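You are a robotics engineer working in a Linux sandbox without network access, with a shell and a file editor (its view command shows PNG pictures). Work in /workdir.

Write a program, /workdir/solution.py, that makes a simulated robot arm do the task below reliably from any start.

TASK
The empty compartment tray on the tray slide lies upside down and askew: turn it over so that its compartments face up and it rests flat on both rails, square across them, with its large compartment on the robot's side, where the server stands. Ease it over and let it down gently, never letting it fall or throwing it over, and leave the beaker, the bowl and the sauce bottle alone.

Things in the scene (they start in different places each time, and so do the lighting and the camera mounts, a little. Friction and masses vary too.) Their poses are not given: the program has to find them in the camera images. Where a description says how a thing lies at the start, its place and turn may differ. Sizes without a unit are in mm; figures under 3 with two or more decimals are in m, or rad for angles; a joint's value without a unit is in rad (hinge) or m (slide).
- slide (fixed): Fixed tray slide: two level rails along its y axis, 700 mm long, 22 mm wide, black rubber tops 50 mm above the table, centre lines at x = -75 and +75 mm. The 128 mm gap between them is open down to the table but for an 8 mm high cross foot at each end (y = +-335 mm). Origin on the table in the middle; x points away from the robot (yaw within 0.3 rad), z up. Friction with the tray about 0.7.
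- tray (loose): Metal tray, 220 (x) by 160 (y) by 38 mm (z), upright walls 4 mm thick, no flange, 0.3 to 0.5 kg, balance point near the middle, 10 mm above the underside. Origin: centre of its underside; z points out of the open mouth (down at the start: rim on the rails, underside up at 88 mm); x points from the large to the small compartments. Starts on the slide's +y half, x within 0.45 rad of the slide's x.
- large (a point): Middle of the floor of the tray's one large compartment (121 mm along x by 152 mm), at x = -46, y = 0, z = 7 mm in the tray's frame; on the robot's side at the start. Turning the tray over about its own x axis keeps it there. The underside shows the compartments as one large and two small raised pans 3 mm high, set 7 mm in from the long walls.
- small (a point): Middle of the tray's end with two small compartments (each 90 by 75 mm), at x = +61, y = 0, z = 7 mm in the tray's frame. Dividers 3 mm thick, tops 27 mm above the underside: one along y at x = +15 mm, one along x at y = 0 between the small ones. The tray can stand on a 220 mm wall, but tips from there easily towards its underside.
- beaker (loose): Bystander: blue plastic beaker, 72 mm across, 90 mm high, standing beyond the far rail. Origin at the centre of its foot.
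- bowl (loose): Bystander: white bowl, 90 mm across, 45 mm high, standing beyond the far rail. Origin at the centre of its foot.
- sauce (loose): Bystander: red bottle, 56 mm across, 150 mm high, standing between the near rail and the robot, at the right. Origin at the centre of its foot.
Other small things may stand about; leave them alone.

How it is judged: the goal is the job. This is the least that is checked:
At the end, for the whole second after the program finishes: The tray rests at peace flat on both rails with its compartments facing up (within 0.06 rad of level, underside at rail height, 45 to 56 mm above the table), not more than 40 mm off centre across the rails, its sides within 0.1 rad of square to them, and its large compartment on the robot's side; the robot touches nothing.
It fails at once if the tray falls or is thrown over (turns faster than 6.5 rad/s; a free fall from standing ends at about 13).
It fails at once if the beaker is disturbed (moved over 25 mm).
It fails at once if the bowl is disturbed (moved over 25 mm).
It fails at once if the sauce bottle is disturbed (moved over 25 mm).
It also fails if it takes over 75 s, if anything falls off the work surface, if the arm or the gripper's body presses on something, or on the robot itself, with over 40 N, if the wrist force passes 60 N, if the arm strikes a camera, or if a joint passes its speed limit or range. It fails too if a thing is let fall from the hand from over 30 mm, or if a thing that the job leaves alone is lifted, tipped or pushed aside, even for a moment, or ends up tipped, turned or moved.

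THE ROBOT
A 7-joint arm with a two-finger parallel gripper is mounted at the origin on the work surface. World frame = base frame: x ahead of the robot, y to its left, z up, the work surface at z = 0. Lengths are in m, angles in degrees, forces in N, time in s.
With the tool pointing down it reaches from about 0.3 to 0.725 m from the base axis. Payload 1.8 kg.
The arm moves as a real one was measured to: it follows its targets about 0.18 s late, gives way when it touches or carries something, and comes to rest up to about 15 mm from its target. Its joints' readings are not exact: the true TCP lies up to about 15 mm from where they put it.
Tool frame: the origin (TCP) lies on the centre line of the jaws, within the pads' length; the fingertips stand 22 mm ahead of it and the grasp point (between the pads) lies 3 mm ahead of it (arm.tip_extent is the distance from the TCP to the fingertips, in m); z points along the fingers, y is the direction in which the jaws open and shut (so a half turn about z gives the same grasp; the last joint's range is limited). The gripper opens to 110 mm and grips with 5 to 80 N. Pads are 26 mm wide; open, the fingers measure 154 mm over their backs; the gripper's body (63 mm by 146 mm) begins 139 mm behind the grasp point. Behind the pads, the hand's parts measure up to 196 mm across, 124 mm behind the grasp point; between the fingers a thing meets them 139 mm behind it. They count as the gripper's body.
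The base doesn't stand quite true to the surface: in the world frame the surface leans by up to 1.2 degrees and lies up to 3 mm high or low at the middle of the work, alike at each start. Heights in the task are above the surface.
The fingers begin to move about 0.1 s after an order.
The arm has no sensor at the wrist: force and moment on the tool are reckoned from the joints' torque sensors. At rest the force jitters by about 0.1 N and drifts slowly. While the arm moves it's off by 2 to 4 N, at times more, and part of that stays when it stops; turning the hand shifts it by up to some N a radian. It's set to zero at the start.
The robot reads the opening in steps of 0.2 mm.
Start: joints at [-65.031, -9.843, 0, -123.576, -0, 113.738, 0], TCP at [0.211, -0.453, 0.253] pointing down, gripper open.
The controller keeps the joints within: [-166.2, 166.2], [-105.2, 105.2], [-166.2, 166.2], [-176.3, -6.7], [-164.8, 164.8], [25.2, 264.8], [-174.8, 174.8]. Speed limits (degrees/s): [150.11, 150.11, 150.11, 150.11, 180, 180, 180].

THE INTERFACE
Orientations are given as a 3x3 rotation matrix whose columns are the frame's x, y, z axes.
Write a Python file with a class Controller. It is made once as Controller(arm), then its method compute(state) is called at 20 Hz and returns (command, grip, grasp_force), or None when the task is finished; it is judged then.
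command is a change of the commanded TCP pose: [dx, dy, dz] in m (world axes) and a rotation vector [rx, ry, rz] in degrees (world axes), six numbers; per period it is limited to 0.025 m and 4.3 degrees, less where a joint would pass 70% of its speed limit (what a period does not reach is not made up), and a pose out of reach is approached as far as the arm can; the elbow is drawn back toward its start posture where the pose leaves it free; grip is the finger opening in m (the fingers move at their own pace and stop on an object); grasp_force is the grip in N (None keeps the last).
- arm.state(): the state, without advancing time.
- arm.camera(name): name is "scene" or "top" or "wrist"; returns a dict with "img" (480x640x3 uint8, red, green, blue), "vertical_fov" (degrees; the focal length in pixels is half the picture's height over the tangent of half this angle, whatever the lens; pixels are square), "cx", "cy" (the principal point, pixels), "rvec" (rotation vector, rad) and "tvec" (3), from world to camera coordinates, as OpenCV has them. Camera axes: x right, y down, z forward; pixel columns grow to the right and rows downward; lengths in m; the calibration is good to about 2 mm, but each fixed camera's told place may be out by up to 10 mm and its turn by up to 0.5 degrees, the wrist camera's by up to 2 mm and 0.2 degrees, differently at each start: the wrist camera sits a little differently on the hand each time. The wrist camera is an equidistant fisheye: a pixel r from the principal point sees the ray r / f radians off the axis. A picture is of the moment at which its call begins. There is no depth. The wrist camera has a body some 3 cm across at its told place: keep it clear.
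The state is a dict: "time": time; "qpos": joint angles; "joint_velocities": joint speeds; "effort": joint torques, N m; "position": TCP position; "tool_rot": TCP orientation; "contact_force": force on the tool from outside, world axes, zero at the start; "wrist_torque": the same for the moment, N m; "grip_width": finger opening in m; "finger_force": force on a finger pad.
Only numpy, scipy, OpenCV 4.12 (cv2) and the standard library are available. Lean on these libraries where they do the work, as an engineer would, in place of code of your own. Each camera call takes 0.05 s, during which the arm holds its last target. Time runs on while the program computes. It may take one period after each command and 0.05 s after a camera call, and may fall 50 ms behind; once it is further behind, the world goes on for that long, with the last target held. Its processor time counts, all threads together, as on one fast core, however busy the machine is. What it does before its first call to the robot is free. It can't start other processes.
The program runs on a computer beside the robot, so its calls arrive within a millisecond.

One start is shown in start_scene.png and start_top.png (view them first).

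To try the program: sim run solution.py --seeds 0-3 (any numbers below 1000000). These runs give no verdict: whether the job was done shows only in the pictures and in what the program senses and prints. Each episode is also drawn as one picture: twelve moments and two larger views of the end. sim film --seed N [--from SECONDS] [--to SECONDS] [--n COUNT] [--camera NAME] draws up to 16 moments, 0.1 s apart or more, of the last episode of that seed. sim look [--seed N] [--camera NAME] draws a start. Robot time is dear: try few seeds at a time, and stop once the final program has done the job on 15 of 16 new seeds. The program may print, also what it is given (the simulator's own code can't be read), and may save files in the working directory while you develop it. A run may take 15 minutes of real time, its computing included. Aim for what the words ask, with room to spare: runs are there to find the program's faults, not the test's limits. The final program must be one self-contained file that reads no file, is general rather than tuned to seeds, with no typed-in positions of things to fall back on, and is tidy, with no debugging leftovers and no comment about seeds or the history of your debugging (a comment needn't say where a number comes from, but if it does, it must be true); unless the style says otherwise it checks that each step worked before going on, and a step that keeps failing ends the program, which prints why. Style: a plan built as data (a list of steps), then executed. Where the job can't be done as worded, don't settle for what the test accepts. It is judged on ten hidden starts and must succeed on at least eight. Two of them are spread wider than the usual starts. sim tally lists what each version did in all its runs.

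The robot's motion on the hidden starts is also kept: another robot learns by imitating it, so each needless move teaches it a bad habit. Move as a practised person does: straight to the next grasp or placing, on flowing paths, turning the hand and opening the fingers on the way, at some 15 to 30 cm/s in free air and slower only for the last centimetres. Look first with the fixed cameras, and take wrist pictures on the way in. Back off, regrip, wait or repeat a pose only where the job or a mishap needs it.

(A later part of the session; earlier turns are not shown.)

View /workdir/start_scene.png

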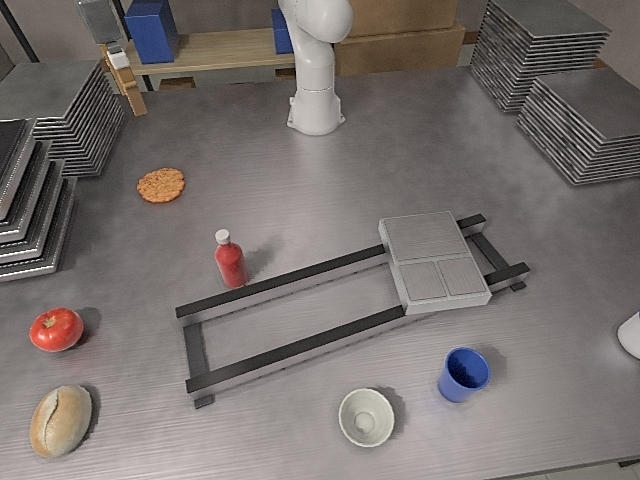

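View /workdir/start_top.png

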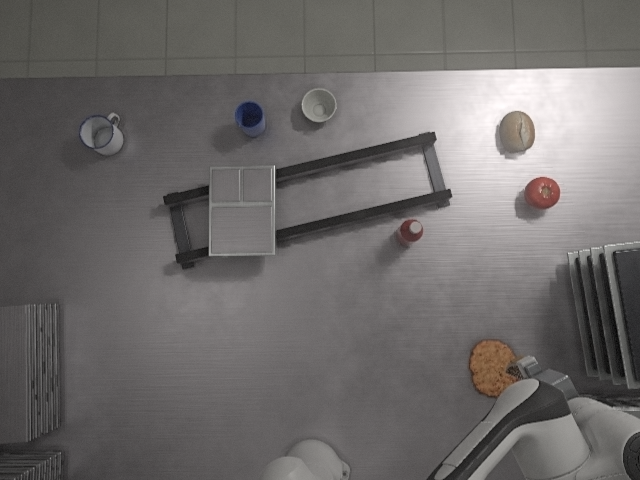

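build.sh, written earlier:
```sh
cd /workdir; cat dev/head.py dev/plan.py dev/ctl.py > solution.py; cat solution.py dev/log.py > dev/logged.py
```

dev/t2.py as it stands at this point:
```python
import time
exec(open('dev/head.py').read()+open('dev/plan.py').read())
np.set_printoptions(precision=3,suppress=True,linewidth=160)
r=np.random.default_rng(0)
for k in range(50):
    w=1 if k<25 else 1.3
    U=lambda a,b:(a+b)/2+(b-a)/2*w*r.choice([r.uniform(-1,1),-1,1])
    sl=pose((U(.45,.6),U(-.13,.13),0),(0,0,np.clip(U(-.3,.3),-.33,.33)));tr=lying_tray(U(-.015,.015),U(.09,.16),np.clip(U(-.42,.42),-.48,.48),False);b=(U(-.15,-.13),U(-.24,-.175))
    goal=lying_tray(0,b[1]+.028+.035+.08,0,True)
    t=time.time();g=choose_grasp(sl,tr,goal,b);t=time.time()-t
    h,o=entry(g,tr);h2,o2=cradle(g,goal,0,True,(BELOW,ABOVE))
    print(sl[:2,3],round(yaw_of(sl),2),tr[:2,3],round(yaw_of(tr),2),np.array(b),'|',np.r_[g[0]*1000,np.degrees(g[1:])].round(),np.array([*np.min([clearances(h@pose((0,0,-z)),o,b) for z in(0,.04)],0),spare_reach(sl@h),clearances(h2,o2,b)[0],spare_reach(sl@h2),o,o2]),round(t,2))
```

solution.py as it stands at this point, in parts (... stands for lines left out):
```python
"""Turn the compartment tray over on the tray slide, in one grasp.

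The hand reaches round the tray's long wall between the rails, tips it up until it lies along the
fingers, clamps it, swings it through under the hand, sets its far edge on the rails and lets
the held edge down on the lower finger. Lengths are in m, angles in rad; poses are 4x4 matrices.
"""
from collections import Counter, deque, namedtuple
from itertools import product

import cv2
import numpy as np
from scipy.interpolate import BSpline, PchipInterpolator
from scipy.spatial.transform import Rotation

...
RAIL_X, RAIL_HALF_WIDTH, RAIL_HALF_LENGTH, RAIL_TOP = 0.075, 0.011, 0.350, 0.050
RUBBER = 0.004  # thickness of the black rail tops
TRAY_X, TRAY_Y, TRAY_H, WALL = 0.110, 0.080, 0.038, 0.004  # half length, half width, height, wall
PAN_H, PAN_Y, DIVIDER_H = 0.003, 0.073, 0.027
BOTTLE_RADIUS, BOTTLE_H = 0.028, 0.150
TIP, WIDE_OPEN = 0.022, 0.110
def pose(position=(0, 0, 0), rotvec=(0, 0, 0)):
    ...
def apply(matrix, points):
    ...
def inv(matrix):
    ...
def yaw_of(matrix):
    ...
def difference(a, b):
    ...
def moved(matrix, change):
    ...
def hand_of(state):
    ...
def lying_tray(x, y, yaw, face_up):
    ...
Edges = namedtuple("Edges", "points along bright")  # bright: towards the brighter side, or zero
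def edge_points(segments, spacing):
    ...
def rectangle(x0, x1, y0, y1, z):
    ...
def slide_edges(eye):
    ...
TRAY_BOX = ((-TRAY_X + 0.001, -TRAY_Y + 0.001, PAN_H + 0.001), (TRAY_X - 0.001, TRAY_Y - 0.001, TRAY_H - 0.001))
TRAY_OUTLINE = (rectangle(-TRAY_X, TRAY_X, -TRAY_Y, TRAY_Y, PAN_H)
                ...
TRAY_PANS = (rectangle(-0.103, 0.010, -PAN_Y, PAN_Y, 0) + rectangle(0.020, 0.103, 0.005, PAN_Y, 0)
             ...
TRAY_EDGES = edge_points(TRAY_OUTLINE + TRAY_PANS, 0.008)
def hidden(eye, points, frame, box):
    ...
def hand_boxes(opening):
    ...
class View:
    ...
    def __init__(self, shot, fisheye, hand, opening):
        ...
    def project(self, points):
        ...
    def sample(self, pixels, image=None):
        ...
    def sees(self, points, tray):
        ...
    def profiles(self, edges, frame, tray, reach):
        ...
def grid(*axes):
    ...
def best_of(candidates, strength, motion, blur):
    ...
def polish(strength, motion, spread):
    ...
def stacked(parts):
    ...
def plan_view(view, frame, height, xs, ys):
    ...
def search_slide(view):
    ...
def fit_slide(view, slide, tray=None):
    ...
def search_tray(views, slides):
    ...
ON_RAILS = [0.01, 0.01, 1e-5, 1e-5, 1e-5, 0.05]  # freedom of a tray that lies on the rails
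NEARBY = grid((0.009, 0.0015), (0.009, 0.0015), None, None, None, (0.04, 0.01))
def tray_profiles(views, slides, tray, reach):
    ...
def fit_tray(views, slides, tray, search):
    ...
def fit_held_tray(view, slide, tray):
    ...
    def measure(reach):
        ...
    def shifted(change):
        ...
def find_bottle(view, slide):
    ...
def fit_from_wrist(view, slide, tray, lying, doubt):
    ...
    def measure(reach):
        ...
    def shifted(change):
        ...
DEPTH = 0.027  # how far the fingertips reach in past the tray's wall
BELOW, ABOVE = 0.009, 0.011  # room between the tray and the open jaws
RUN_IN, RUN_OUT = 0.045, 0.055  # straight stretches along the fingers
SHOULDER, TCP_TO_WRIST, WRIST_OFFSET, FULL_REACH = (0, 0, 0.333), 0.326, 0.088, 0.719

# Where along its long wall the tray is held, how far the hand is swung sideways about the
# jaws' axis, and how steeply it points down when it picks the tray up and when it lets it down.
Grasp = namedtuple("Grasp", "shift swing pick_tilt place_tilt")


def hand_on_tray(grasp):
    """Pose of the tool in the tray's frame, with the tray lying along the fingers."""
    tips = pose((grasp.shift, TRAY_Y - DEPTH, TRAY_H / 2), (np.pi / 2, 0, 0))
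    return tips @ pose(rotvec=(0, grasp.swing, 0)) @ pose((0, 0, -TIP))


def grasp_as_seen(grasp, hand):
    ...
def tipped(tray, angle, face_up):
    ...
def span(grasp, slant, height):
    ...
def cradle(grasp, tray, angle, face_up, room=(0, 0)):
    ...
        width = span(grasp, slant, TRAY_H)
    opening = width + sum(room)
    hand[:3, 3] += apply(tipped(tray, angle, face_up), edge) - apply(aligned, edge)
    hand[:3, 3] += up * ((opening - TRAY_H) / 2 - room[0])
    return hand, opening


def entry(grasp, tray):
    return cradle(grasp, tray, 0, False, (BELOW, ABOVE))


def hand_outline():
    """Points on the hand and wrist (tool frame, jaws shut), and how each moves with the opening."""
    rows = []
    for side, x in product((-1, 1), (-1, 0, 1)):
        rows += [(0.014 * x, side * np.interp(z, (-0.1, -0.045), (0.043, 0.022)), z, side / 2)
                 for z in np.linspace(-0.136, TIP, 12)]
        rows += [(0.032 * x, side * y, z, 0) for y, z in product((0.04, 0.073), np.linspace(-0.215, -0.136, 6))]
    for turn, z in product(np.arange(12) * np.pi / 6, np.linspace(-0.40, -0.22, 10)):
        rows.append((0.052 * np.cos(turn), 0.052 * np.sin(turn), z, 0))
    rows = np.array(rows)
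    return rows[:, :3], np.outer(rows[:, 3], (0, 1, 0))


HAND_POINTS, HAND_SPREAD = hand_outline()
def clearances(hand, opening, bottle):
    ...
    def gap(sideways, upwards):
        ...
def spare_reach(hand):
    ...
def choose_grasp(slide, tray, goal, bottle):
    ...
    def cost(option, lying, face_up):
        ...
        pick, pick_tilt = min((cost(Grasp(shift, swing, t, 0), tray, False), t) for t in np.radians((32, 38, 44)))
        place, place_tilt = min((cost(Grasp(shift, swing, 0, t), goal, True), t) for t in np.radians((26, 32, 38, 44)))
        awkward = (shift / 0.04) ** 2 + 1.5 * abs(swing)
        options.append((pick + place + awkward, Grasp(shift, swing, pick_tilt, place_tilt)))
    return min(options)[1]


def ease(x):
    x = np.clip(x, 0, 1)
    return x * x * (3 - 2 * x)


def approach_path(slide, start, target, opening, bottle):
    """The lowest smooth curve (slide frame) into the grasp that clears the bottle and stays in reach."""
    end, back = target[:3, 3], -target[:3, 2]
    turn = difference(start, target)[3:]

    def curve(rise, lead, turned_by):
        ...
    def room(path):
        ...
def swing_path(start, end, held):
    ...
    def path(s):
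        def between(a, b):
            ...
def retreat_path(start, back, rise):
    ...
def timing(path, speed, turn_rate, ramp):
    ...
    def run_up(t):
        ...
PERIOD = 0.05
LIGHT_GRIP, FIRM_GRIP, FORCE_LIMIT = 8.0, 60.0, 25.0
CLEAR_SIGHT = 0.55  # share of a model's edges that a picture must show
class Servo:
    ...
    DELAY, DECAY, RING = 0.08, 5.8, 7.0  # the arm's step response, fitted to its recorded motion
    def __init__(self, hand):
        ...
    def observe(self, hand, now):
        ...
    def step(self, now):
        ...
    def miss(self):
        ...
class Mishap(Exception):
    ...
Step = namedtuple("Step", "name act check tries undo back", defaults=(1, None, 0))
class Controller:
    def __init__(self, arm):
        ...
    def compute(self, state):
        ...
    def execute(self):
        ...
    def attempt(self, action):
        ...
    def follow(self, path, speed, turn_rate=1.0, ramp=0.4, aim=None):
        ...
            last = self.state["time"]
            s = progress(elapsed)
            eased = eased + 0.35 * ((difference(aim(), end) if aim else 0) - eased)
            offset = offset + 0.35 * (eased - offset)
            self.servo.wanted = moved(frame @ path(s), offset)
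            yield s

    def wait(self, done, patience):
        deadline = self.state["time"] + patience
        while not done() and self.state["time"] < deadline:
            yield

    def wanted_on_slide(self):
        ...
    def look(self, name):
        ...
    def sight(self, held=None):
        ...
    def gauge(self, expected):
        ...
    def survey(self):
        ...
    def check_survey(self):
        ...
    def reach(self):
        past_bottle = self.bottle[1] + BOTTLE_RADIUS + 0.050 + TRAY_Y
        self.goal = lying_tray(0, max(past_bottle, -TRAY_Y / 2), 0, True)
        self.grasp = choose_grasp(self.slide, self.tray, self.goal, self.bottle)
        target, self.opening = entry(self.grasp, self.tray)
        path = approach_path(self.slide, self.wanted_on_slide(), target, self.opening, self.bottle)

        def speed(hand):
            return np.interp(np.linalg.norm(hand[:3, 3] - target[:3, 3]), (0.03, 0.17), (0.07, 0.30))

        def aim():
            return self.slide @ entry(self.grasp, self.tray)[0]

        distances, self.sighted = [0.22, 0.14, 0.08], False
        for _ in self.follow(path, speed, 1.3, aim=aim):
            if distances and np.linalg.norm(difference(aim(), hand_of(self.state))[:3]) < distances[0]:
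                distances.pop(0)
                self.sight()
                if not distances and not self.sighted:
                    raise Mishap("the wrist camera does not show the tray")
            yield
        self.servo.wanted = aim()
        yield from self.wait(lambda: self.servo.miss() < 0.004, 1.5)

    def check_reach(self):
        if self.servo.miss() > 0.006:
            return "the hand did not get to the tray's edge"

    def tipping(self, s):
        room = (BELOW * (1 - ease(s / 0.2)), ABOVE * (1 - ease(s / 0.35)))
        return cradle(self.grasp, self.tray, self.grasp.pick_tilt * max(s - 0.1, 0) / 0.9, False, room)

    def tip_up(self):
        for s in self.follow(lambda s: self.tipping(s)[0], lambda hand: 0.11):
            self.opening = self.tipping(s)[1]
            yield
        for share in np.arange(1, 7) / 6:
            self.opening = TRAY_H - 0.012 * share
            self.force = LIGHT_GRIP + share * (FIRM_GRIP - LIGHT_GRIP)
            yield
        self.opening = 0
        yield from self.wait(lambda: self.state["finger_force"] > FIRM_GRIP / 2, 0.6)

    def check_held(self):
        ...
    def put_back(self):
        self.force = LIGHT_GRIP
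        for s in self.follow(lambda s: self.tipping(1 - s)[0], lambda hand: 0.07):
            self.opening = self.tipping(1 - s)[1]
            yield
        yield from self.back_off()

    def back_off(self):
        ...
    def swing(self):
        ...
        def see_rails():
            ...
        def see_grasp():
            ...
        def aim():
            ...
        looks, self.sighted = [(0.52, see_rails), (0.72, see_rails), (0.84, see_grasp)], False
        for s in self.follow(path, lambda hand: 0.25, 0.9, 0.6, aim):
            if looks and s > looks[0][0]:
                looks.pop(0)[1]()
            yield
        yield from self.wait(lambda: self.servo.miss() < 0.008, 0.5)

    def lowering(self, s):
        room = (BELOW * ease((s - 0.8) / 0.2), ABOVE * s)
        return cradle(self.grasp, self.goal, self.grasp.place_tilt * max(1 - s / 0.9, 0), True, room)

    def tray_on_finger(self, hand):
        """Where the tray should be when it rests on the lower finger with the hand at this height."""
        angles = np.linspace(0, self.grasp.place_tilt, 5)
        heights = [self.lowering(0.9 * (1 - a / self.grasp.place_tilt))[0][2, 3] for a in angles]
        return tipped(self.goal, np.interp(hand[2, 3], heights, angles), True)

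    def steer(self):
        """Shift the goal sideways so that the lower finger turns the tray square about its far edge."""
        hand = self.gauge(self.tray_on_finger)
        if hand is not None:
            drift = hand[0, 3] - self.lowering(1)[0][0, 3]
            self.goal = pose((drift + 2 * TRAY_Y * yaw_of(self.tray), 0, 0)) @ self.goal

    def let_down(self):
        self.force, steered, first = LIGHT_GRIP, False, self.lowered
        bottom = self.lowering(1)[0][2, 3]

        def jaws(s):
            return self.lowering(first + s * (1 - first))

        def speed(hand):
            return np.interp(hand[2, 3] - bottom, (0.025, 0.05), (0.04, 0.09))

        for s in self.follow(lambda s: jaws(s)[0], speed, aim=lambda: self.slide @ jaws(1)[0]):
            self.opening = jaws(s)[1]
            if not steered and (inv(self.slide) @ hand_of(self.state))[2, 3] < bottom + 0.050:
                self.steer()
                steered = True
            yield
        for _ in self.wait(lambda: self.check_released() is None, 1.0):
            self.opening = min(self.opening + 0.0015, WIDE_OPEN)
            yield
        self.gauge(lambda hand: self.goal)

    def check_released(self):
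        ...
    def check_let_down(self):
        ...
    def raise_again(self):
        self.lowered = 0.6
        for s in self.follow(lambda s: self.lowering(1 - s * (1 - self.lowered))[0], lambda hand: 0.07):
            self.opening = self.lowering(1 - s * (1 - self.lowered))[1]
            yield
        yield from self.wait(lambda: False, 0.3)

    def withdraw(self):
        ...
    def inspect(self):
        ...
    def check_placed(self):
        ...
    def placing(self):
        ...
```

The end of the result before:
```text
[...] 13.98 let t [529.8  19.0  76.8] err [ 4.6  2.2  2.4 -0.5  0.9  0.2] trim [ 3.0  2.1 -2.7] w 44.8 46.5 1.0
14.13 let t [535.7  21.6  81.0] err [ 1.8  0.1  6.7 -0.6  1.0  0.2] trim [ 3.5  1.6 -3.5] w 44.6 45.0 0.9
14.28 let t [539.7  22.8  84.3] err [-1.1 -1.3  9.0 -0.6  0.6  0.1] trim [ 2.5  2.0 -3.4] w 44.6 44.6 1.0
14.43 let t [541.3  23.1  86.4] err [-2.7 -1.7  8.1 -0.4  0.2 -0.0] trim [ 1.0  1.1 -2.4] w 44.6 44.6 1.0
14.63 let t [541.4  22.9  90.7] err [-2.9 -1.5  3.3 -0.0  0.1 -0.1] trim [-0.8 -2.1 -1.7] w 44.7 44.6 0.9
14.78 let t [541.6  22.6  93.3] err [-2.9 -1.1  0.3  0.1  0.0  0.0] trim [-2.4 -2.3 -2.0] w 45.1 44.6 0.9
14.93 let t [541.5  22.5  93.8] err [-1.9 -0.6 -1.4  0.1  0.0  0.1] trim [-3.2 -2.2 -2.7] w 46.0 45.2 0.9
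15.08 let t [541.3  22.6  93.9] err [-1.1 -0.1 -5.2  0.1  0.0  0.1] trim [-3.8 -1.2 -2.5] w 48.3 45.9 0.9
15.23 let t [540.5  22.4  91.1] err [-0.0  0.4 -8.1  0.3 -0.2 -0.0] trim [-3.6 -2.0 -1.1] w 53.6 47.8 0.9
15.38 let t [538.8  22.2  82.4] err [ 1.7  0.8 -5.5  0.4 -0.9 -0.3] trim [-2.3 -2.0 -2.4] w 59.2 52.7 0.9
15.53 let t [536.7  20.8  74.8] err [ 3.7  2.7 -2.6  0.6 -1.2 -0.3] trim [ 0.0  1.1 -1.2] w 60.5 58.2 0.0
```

```bash
cd /workdir; python3 - <<'E'
def rep(a,b):
    global c
    assert a in c,a
    c=c.replace(a,b)
c=open('dev/plan.py').read()
rep('''def hand_outline(''','''def tipping(grasp, tray, s):
    """Hand pose and opening as the jaws close in and tip the upturned tray, for s from 0 to 1."""
    room = (BELOW * (1 - ease(s / 0.2)), ABOVE * (1 - ease(s / 0.35)))
    return cradle(grasp, tray, grasp.pick_tilt * max(s - 0.1, 0) / 0.9, False, room)


def lowering(grasp, tray, s):
    """Hand pose and opening as the face-up tray is let down and released, for s from 0 to 1."""
    room = (BELOW * ease((s - 0.8) / 0.2), ABOVE * s)
    return cradle(grasp, tray, grasp.place_tilt * max(1 - s / 0.9, 0), True, room)


def hand_outline(''')
rep('''def entry(grasp, tray):
    return cradle(grasp, tray, 0, False, (BELOW, ABOVE))


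''','')
e='''def ease(x):
    x = np.clip(x, 0, 1)
    return x * x * (3 - 2 * x)


'''
rep(e,'');rep('def hand_on_tray(',e+'def hand_on_tray(')
open('dev/plan.py','w').write(c)
c=open('dev/ctl.py').read()
a=c.index('    def tipping(');b=c.index('    def tip_up(');c=c[:a]+c[b:]
a=c.index('    def lowering(');b=c.index('    def tray_on_finger(');c=c[:a]+c[b:]
rep('entry(self.grasp, self.tray)','tipping(self.grasp, self.tray, 0)')
rep('''        for s in self.follow(lambda s: self.tipping(s)[0], lambda hand: 0.11):
            self.opening = self.tipping(s)[1]
            yield
''','''        yield from self.work(partial(tipping, self.grasp, self.tray), 0, 1, lambda hand: 0.11)
''')
rep('''        for s in self.follow(lambda s: self.tipping(1 - s)[0], lambda hand: 0.07):
            self.opening = self.tipping(1 - s)[1]
            yield
''','''        yield from self.work(partial(tipping, self.grasp, self.tray), 1, 0, lambda hand: 0.07)
''')
rep('''    def wait(self''','''    def work(self, jaws, first, last, speed, aim=None):
        """Follow jaws(s), a hand pose and an opening, from s = first to s = last."""
        for share in self.follow(lambda share: jaws(first + share * (last - first))[0], speed, aim=aim):
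            self.opening = jaws(first + share * (last - first))[1]
            yield

    def wait(self''')
rep('''heights = [self.lowering(0.9 * (1 - a / self.grasp.place_tilt))[0][2, 3] for a in angles]''','''heights = [cradle(self.grasp, self.goal, angle, True, (0, ABOVE / 2))[0][2, 3] for angle in angles]''')
rep('''drift = hand[0, 3] - self.lowering(1)[0][0, 3]''','''drift = hand[0, 3] - self.released()[0, 3]''')
rep('''    def steer(''','''    def released(self):
        return lowering(self.grasp, self.goal, 1)[0]

    def steer(''')
a=c.index('    def let_down(');b=c.index('            if not steered')
c=c[:a]+'''    def let_down(self):
        self.force, steered = LIGHT_GRIP, False
        bottom = self.released()[2, 3]

        def speed(hand):
            return np.interp(hand[2, 3] - bottom, (0.025, 0.05), (0.04, 0.09))

        def aim():
            return self.slide @ self.released()

        for _ in self.work(partial(lowering, self.grasp, self.goal), self.lowered, 1, speed, aim):
'''+c[b:]
rep('''        for s in self.follow(lambda s: self.lowering(1 - s * (1 - self.lowered))[0], lambda hand: 0.07):
            self.opening = self.lowering(1 - s * (1 - self.lowered))[1]
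            yield
''','''        yield from self.work(partial(lowering, self.grasp, self.goal), 1, self.lowered, lambda hand: 0.07)
''')
open('dev/ctl.py','w').write(c)
c=open('dev/head.py').read();rep('from itertools','from functools import partial\nfrom itertools');open('dev/head.py','w').write(c)
E
sh dev/build.sh; sim run dev/logged.py --seeds 126; sim run dev/logged.py --seeds 107; sim run dev/logged.py --seeds 144; python3 dev/an.py $(ls -t logs|head -3|sed s/.pkl//); sed -n '/^# -* doing/,$p' solution.py
```

```text
seed 126: ran (13.52 s, 0.17 s of it while the program computed)
  peaks (forces smoothed over 0.04 s; joint_speed as a share of its limit): {'wrist_N': 5.68, 'joint_speed': 0.39}
  printed:
    0.00 find the  w=0.1106 F=[0. 0. 0.]
    0.25 reach rou w=0.1106 F=[0.2 0.2 0. ]
      2.45 sight [ 0.0022 -0.0152 -0.0069 -0.0046  0.0029 -0.0229] True 0.097
      3.00 sight [-0.0001  0.0005  0.0019 -0.0175  0.0011  0.0043] True 0.056
      3.40 sight [-0.0006  0.0022 -0.0008  0.0039 -0.0047  0.0033] True 0.062
    4.75 tip the t w=0.0988 F=[ 0.5 -0.1  1.4]
    6.45 swing the w=0.0340 F=[ 1.6 -0.2 -0.2]
      7.95 sight [ 0.0048  0.0018  0.0061  0.0008 -0.0073  0.001 ] True 0.044
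      8.45 sight [0.0032 0.0011 0.0009 0.01   0.0016 0.0081] True 0.04
      8.75 gauge 0.91 [-0.0043 -0.0157  0.1345] -0.062 goal [ 0.   -0.04] 0.094
    9.50 let the t w=0.0338 F=[-2.3  3.7 -6.1]
      10.20 gauge 0.91 [-0.0038 -0.0522  0.0747] 0.036 goal [ 0.   -0.04] 0.077
      11.15 gauge 0.89 [-0.001  -0.0494  0.05  ] -0.004 goal [ 0.005 -0.04 ] 0.058
    11.15 withdraw  w=0.0588 F=[-1.3  1.4 -0.8]
    11.95 see that  w=0.0605 F=[-0.9  2.4 -0.3]
    Done: the tray lies face up on the rails, 1 mm off centre and 0.004 rad off square.
    log -0.0421 [-0.022  0.103  0.768  0.454] slide [ 0.5641  0.0044  0.0012 -0.003  -0.0034  0.2818] 
      start [-0.0108  0.0614] 0.392 FINAL [-0.0062 -0.0121] 0.004 0.87 bottle [-0.152  -0.2325]
seed 126 drawn, picture: /workdir/pics/film_23_126.png
1 run
seed 107: ran (13.57 s, 0.47 s of it while the program computed)
  peaks (forces smoothed over 0.04 s; joint_speed as a share of its limit): {'wrist_N': 4.69, 'joint_speed': 0.49}
  printed:
    0.00 find the  w=0.1106 F=[0. 0. 0.]
    0.51 reach rou w=0.1106 F=[ 0.2 -0.2  0. ]
      2.71 sight [-0.0006 -0.0069  0.0055  0.0003 -0.0055 -0.0188] True 0.069
      3.11 sight [ 0.0008  0.005  -0.0041 -0.0105  0.0146  0.0046] True 0.054
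      3.66 sight [-0.0003  0.0007  0.0023 -0.0003  0.01    0.0086] True 0.079
    4.56 tip the t w=0.1024 F=[ 1.8  4.7 -0.1]
    6.21 swing the w=0.0340 F=[3.5 3.3 1.8]
      7.56 sight [ 0.0053  0.0008 -0.0001  0.0158 -0.0005  0.011 ] True 0.04
      7.96 sight [ 0.0018  0.0007  0.0083 -0.0096 -0.0024  0.0017] True 0.027
      8.21 gauge 0.87 [-0.0062  0.003   0.1437] -0.032 goal [ 0.     -0.0171] 0.047
    8.91 let the t w=0.0336 F=[ 3.   6.5 -3.1]
      9.86 gauge 0.9 [-0.0027 -0.0378  0.0779] 0.046 goal [ 0.     -0.0171] 0.054
      11.01 gauge 0.93 [-0.0011 -0.0359  0.05  ] -0.001 goal [ 0.002  -0.0171] 0.041
    11.01 withdraw  w=0.0803 F=[ 2.5  5.  -0. ]
    12.01 see that  w=0.0816 F=[1.  5.9 0.7]
    Done: the tray lies face up on the rails, 2 mm off centre and 0.006 rad off square.
    log -0.0667 [-0.02   0.384  0.768  0.768] slide [ 0.6632 -0.063   0.     -0.0014  0.0215  0.1338] 
      start [-0.0003  0.0591] 0.436 FINAL [-0.0041 -0.0199] -0.006 0.92 bottle [-0.1429 -0.1751]
seed 107 drawn, picture: /workdir/pics/film_24_107.png
1 run
seed 144: ran (12.54 s, 0.34 s of it while the program computed)
  peaks (forces smoothed over 0.04 s; joint_speed as a share of its limit): {'wrist_N': 4.45, 'joint_speed': 0.35}
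  printed:
    0.00 find the  w=0.1106 F=[0. 0. 0.]
    0.42 reach rou w=0.1106 F=[-0.1 -0.2 -0.3]
      2.08 sight [ 0.0054 -0.0093 -0.0118  0.0024 -0.0049 -0.0195] True 0.091
      2.52 sight [-0.0014  0.0002  0.0053 -0.0117  0.0082 -0.0098] True 0.065
      2.88 sight [-0.     -0.003   0.0041 -0.0141  0.0137  0.0121] True 0.083
    3.83 tip the t w=0.0894 F=[-5.2  1.1  2.6]
    5.38 swing the w=0.0346 F=[-3.5 -1.3  2.9]
      6.92 sight [ 0.0074 -0.0007  0.005   0.0035 -0.0102 -0.0023] True 0.07
      7.42 sight [ 0.0032  0.0001  0.0007  0.0068 -0.004   0.0073] True 0.041
      7.72 gauge 0.9 [-0.0059 -0.0171  0.1372] -0.027 goal [ 0.   -0.04] 0.07
    8.53 let the t w=0.0344 F=[-4.9 -0.8 -2.6]
      9.18 gauge 0.88 [ 0.0041 -0.0488  0.0737] 0.003 goal [ 0.   -0.04] 0.078
      10.18 gauge 0.92 [ 0.0047 -0.0455  0.05  ] 0.004 goal [ 0.0051 -0.04  ] 0.04
    10.18 withdraw  w=0.0582 F=[-4.5 -1.4 -2.4]
    10.97 see that  w=0.0601 F=[-4.1 -2.3 -1.5]
    Done: the tray lies face up on the rails, 2 mm off centre and 0.023 rad off square.
    log -0.0488 [-0.018  0.046  0.663  0.454] slide [ 0.4752 -0.1238 -0.0014 -0.0057  0.0051 -0.2522] 
      start [-0.0065  0.0585] 0.293 FINAL [-0.0032 -0.0085] 0.023 0.82 bottle [-0.1349 -0.239 ]
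seed 144 drawn, picture: /workdir/pics/film_25_144.png
1 run
-0.0488 [-18.1   2.6  38.0  26.0]
  end: tray vs aimed [-3.9  0.4  1.4  0.2 -1.3  0.9] slide moved [-0.3  9.1  1.5  0.2 -1.3  0.6] 0.8300970873786407
  in hand [-5.0  0.0  0.0]
   reach 3.35s maxerr [9.0 7.1 5.2 0.8 0.9 0.8] end [ 1.6 -0.3 -1.5  0.1  0.1  0.1] ff max 0.0 reach 0.141
   tip t 1.50s maxerr [2.5 3.6 4.8 0.6 1.1 0.5] end [-1.3  1.2 -1.0 -0.0  0.2  0.1] ff max 51.3 reach 0.191
   swing 3.10s maxerr [9.4 4.1 7.4 1.1 0.9 0.6] end [-2.6 -3.9 -0.3 -0.8  0.3  0.3] ff max 60.0 reach 0.203
   let t 1.60s maxerr [4.8 4.1 5.9 1.4 0.3 0.9] end [-0.3  0.5 -2.1  0.2 -0.0  0.1] ff max 60.0 reach 0.225
   withd 0.75s maxerr [1.5 2.6 3.3 0.4 1.4 0.3] end [-1.0 -1.4  2.0  0.1  0.9 -0.1] ff max 0.0 reach 0.203
-0.0667 [-20.4  22.0  44.0  44.0]
  end: tray vs aimed [-3.9 -7.4  1.6  0.6 -0.7 -0.2] slide moved [-0.2 13.4  2.0  0.5 -0.7  0.7] 0.8203883495145631
  in hand [-7.0 -3.0  1.5]
   reach 4.00s maxerr [10.4  4.9  4.2  1.2  1.0  0.8] end [-2.0 -0.1  1.2  0.2  0.1 -0.5] ff max 0.0 reach 0.009
   tip t 1.60s maxerr [4.0 3.5 4.1 0.9 0.9 0.7] end [-0.4 -2.6 -3.3 -0.1 -0.1 -0.3] ff max 51.6 reach 0.028
   swing 2.65s maxerr [9.1 5.9 7.1 1.6 1.1 1.2] end [-3.4 -5.4 -0.3 -1.6 -0.1  0.4] ff max 60.7 reach 0.049
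   let t 2.05s maxerr [6.8 4.4 4.4 1.6 0.4 0.7] end [-2.8  1.2 -4.4  0.3  0.3  0.1] ff max 60.4 reach 0.281
   withd 0.95s maxerr [14.2  5.2  6.6  0.7  1.4  0.8] end [-4.6 -0.0 -3.1 -0.2  1.1  0.2] ff max 0.0 reach 0.283
-0.0421 [-21.6   5.9  44.0  26.0]
  end: tray vs aimed [-5.9  1.1 -0.4  0.3 -0.8  0.9] slide moved [ 0.5 13.3 -0.1  0.3 -0.8  0.7] 0.9222222222222223
  in hand [-10.0   8.0   1.5]
   reach 4.45s maxerr [10.1  3.7  6.2  1.0  0.7  1.0] end [ 3.8  2.0 -0.5  0.3 -0.0 -0.0] ff max 0.0 reach 0.038
   tip t 1.65s maxerr [7.4 3.4 3.7 0.7 0.7 0.8] end [-0.1  2.7 -2.5  0.1 -0.0  0.1] ff max 51.1 reach 0.079
   swing 3.00s maxerr [8.2 7.7 8.8 1.2 1.2 1.0] end [-4.1 -4.1  3.8 -1.2 -0.7  1.0] ff max 60.1 reach 0.095
   let t 1.60s maxerr [ 4.1  3.1 10.6  1.2  0.9  1.0] end [-1.8  2.2 -2.2  0.4  0.2 -0.0] ff max 59.7 reach 0.276
   withd 0.75s maxerr [3.3 4.1 7.8 0.7 1.1 0.2] end [-2.2 -2.9  5.7 -0.3  1.1  0.2] ff max 0.0 reach 0.266
# ---------------------------------------------------------------- doing

PERIOD = 0.05
LIGHT_GRIP, FIRM_GRIP, FORCE_LIMIT = 8.0, 60.0, 25.0
CLEAR_SIGHT = 0.55  # share of a model's edges that a picture must show


class Servo:
    """Makes the arm follow a wanted pose with its own lag, but without falling short of it.

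    A model of the lag tells where the commands so far should have brought the hand; whatever is
    missing from that (friction, load) is added to the wanted pose.
    """

    DELAY, DECAY, RING = 0.08, 5.8, 7.0  # the arm's step response, fitted to its recorded motion

    def __init__(self, hand):
        self.wanted = self.aimed = self.command = hand
        self.moves = deque(maxlen=24)  # time, change of the command, change of the wanted pose
        self.error, self.trim = np.zeros(6), np.zeros(6)

    def observe(self, hand, now):
        to_come = np.zeros((2, 6))
        for time, changes in self.moves:
            t = max(now - time - self.DELAY, 0)
            ring = np.cos(self.RING * t) + self.DECAY / self.RING * np.sin(self.RING * t)
            to_come += changes * np.exp(-self.DECAY * t) * ring
        shortfall = difference(moved(self.command, -to_come[0]), hand)
        self.trim = self.trim + 0.7 * (shortfall - self.trim)
        self.error = difference(moved(self.aimed, -to_come[1]), hand)

    def step(self, now):
        change = difference(moved(self.wanted, self.trim), self.command)
        change /= max(1, np.linalg.norm(change[:3]) / 0.024, np.linalg.norm(change[3:]) / np.radians(4.2))
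        self.moves.append((now, np.array([change, difference(self.wanted, self.aimed)])))
        self.command, self.aimed = moved(self.command, change), self.wanted
        return np.r_[change[:3], np.degrees(change[3:])]

    def miss(self):
        return np.linalg.norm(self.error[:3])


class Mishap(Exception):
    pass


# act and undo are generators that yield once per period; check returns what is wrong, or None.
# After a failure the plan is taken up again `back` steps earlier, until the tries are spent.
Step = namedtuple("Step", "name act check tries undo back", defaults=(1, None, 0))


class Controller:
    def __init__(self, arm):
        self.arm = arm
        self.state = self.servo = None
        self.opening, self.force = WIDE_OPEN, LIGHT_GRIP
        self.slide = self.slide_from_top = None  # in the world, as the arm and the top camera have it
        self.tray = self.goal = self.bottle = None  # in the slide's frame
        self.grasp, self.confidence, self.sighted = None, 0, False
        self.lowered = 0.0  # share of the let-down at which it starts
        self.plan = [
            Step("find the slide, the tray and the bottle", self.survey, self.check_survey, 3),
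            Step("reach round the tray's edge", self.reach, self.check_reach, 3, self.back_off),
            Step("tip the tray up and clamp it", self.tip_up, self.check_held, 2, self.put_back, 1),
            Step("swing the tray over", self.swing, self.check_held),
            Step("let the tray down square", self.let_down, self.check_let_down, 3, self.raise_again),
            Step("withdraw the hand", self.withdraw, self.check_released),
            Step("see that the tray lies square", self.inspect, self.check_placed, 2),
        ]
        self.running = self.execute()

    def compute(self, state):
        if self.servo is None:
            self.servo = Servo(hand_of(state))
        self.servo.observe(hand_of(state), state["time"])
        self.state = state
        if next(self.running, "finished") == "finished":
            return None
        return self.servo.step(self.arm.state()["time"]), self.opening, self.force

    def execute(self):
        index, failures = 0, Counter()
        while index < len(self.plan):
            step = self.plan[index]
            problem = (yield from self.attempt(step.act)) or step.check()
            if problem is None:
                index += 1
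                continue
            print(f"Could not {step.name}: {problem}.")
            failures[index] += 1
            if failures[index] >= step.tries:
                print("Giving up.")
                return
            stuck = step.undo and (yield from self.attempt(step.undo))
            if stuck:
                print(f"Giving up: {stuck}.")
                return
            index -= step.back
        print(f"Done: the tray lies face up on the rails, {self.placing()}.")

    def attempt(self, action):
        """Run an action, giving way if the hand meets something; returns what cut it short, or None."""
        at_start = self.state["contact_force"]
        try:
            for _ in action():
                yield
                push = self.state["contact_force"] - at_start
                if np.linalg.norm(push) > FORCE_LIMIT:
                    self.servo.wanted = pose(0.015 * push / np.linalg.norm(push)) @ hand_of(self.state)
                    yield from self.wait(lambda: False, 0.8)
                    return "the hand met something"
        except Mishap as mishap:
            return str(mishap)

    # -- moving and looking

    def follow(self, path, speed, turn_rate=1.0, ramp=0.4, aim=None):
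        """Move along a path in the slide's frame, yielding its parameter each period.

        aim() gives the world pose where the path should end by the latest pictures; the hand is
        eased over to it on the way.
        """
        duration, progress = timing(path, speed, turn_rate, ramp)
        frame, end = self.slide, self.slide @ path(1)
        offset = eased = difference(self.servo.wanted, frame @ path(0))
        elapsed, last = 0, self.state["time"] - PERIOD
        while elapsed < duration:
            elapsed += min(self.state["time"] - last, 1.5 * PERIOD)
            last = self.state["time"]
            s = progress(elapsed)
            eased = eased + 0.35 * ((difference(aim(), end) if aim else 0) - eased)
            offset = offset + 0.35 * (eased - offset)
            self.servo.wanted = moved(frame @ path(s), offset)
            yield s

    def work(self, jaws, first, last, speed, aim=None):
        """Follow jaws(s), a hand pose and an opening, from s = first to s = last."""
        for share in self.follow(lambda share: jaws(first + share * (last - first))[0], speed, aim=aim):
            self.opening = jaws(first + share * (last - first))[1]
            yield

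    def wait(self, done, patience):
        deadline = self.state["time"] + patience
        while not done() and self.state["time"] < deadline:
            yield

    def wanted_on_slide(self):
        return inv(self.slide) @ self.servo.wanted

    def look(self, name):
        state = self.arm.state()
        return View(self.arm.camera(name), name == "wrist", hand_of(state), state["grip_width"])

    def sight(self, held=None):
        """Correct the slide's pose, and the tray's unless it is held, from a wrist picture."""
        view = self.look("wrist")
        guess = self.tray if held is None else inv(self.slide) @ view.hand @ inv(held)
        slide, tray, share = fit_from_wrist(view, self.slide, guess, held is None, 0.009 if self.sighted else 0.030)
        if share > CLEAR_SIGHT:
            self.slide, self.tray, self.sighted = slide, tray, True

    def gauge(self, expected):
        """Measure the face-up tray from above, near expected(hand); returns the hand's pose then, or None."""
        view = self.look("top")
        hand = inv(self.slide) @ view.hand
        tray, self.confidence = fit_held_tray(view, self.slide_from_top, expected(hand))
        if self.confidence < CLEAR_SIGHT:
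            return None
        self.tray = tray
        return hand

    # -- the steps

    def survey(self):
        views = [self.look("top"), self.look("scene")]
        rough = search_slide(views[0])
        slides = [fit_slide(view, rough)[0] for view in views]
        tray = lying_tray(*search_tray(views, slides), False)
        slides, shares = zip(*(fit_slide(view, slide, tray) for view, slide in zip(views, slides)))
        self.tray, share = fit_tray(views, slides, tray, NEARBY)
        self.slide = moved(slides[0], difference(slides[1], slides[0]) / 2)
        self.slide_from_top = slides[0]
        self.bottle = find_bottle(views[0], slides[0])
        self.confidence = min(*shares, share)
        yield

    def check_survey(self):
        if self.confidence < CLEAR_SIGHT:
            return "the slide and the tray do not show clearly"
        if self.bottle is None:
            return "the bottle does not show"

    def reach(self):
        past_bottle = self.bottle[1] + BOTTLE_RADIUS + 0.050 + TRAY_Y
        self.goal = lying_tray(0, max(past_bottle, -TRAY_Y / 2), 0, True)
        self.grasp = choose_grasp(self.slide, self.tray, self.goal, self.bottle)
        target, self.opening = tipping(self.grasp, self.tray, 0)
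        path = approach_path(self.slide, self.wanted_on_slide(), target, self.opening, self.bottle)

        def speed(hand):
            return np.interp(np.linalg.norm(hand[:3, 3] - target[:3, 3]), (0.03, 0.17), (0.07, 0.30))

        def aim():
            return self.slide @ tipping(self.grasp, self.tray, 0)[0]

        distances, self.sighted = [0.22, 0.14, 0.08], False
        for _ in self.follow(path, speed, 1.3, aim=aim):
            if distances and np.linalg.norm(difference(aim(), hand_of(self.state))[:3]) < distances[0]:
                distances.pop(0)
                self.sight()
                if not distances and not self.sighted:
                    raise Mishap("the wrist camera does not show the tray")
            yield
        self.servo.wanted = aim()
        yield from self.wait(lambda: self.servo.miss() < 0.004, 1.5)

    def check_reach(self):
        if self.servo.miss() > 0.006:
            return "the hand did not get to the tray's edge"

    def tip_up(self):
        yield from self.work(partial(tipping, self.grasp, self.tray), 0, 1, lambda hand: 0.11)
        for share in np.arange(1, 7) / 6:
            self.opening = TRAY_H - 0.012 * share
            self.force = LIGHT_GRIP + share * (FIRM_GRIP - LIGHT_GRIP)
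            yield
        self.opening = 0
        yield from self.wait(lambda: self.state["finger_force"] > FIRM_GRIP / 2, 0.6)

    def check_held(self):
        if not TRAY_H - 0.009 < self.state["grip_width"] < TRAY_H + 0.003:
            return "the tray is not lying between the fingers"

    def put_back(self):
        self.force = LIGHT_GRIP
        yield from self.work(partial(tipping, self.grasp, self.tray), 1, 0, lambda hand: 0.07)
        yield from self.back_off()

    def back_off(self):
        path = retreat_path(self.wanted_on_slide(), RUN_OUT, 0.08)
        for _ in self.follow(path, lambda hand: 0.12):
            yield

    def swing(self):
        held = hand_on_tray(self.grasp)
        landing = tipped(self.goal, self.grasp.place_tilt, True)
        path = swing_path(tipped(self.tray, self.grasp.pick_tilt, False), landing, held)

        def see_rails():
            self.sight(held)

        def see_grasp():
            hand = self.gauge(lambda hand: hand @ inv(held))
            if hand is not None:
                self.grasp = grasp_as_seen(self.grasp, inv(self.tray) @ hand)

        def aim():
            return self.slide @ landing @ hand_on_tray(self.grasp)

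        looks, self.sighted = [(0.52, see_rails), (0.72, see_rails), (0.84, see_grasp)], False
        for s in self.follow(path, lambda hand: 0.25, 0.9, 0.6, aim):
            if looks and s > looks[0][0]:
                looks.pop(0)[1]()
            yield
        yield from self.wait(lambda: self.servo.miss() < 0.008, 0.5)

    def tray_on_finger(self, hand):
        """Where the tray should be when it rests on the lower finger with the hand at this height."""
        angles = np.linspace(0, self.grasp.place_tilt, 5)
        heights = [cradle(self.grasp, self.goal, angle, True, (0, ABOVE / 2))[0][2, 3] for angle in angles]
        return tipped(self.goal, np.interp(hand[2, 3], heights, angles), True)

    def released(self):
        return lowering(self.grasp, self.goal, 1)[0]

    def steer(self):
        """Shift the goal sideways so that the lower finger turns the tray square about its far edge."""
        hand = self.gauge(self.tray_on_finger)
        if hand is not None:
            drift = hand[0, 3] - self.released()[0, 3]
            self.goal = pose((drift + 2 * TRAY_Y * yaw_of(self.tray), 0, 0)) @ self.goal

    def let_down(self):
        self.force, steered = LIGHT_GRIP, False
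        bottom = self.released()[2, 3]

        def speed(hand):
            return np.interp(hand[2, 3] - bottom, (0.025, 0.05), (0.04, 0.09))

        def aim():
            return self.slide @ self.released()

        for _ in self.work(partial(lowering, self.grasp, self.goal), self.lowered, 1, speed, aim):
            if not steered and (inv(self.slide) @ hand_of(self.state))[2, 3] < bottom + 0.050:
                self.steer()
                steered = True
            yield
        for _ in self.wait(lambda: self.check_released() is None, 1.0):
            self.opening = min(self.opening + 0.0015, WIDE_OPEN)
            yield
        self.gauge(lambda hand: self.goal)

    def check_released(self):
        if self.state["finger_force"] > 0.3:
            return "the fingers still bear on the tray"

    def check_let_down(self):
        if self.confidence > CLEAR_SIGHT and abs(yaw_of(self.tray)) > 0.06:
            return f"it lies {self.placing()}"
        return self.check_released()

    def raise_again(self):
        self.lowered = 0.6
        yield from self.work(partial(lowering, self.grasp, self.goal), 1, self.lowered, lambda hand: 0.07)
        yield from self.wait(lambda: False, 0.3)

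    def withdraw(self):
        for _ in self.follow(retreat_path(self.wanted_on_slide(), RUN_OUT, 0.015), lambda hand: 0.14, ramp=0.3):
            yield
        yield from self.wait(lambda: np.abs(self.state["joint_velocities"]).max() < 12, 0.5)

    def inspect(self):
        views = [self.look("top"), self.look("scene")]
        slides = [fit_slide(view, self.slide, self.goal)[0] for view in views]
        search = grid((0.045, 0.003), (0.045, 0.003), None, None, None, (0.2, 0.02))
        self.tray, self.confidence = fit_tray(views, slides, self.goal, search)
        yield

    def check_placed(self):
        if self.confidence < CLEAR_SIGHT:
            return "the tray does not show where it was let down"
        if abs(self.tray[0, 3]) > 0.03 or abs(yaw_of(self.tray)) > 0.08:
            return f"it lies {self.placing()}"

    def placing(self):
        return f"{1000 * abs(self.tray[0, 3]):.0f} mm off centre and {abs(yaw_of(self.tray)):.3f} rad off square"
```

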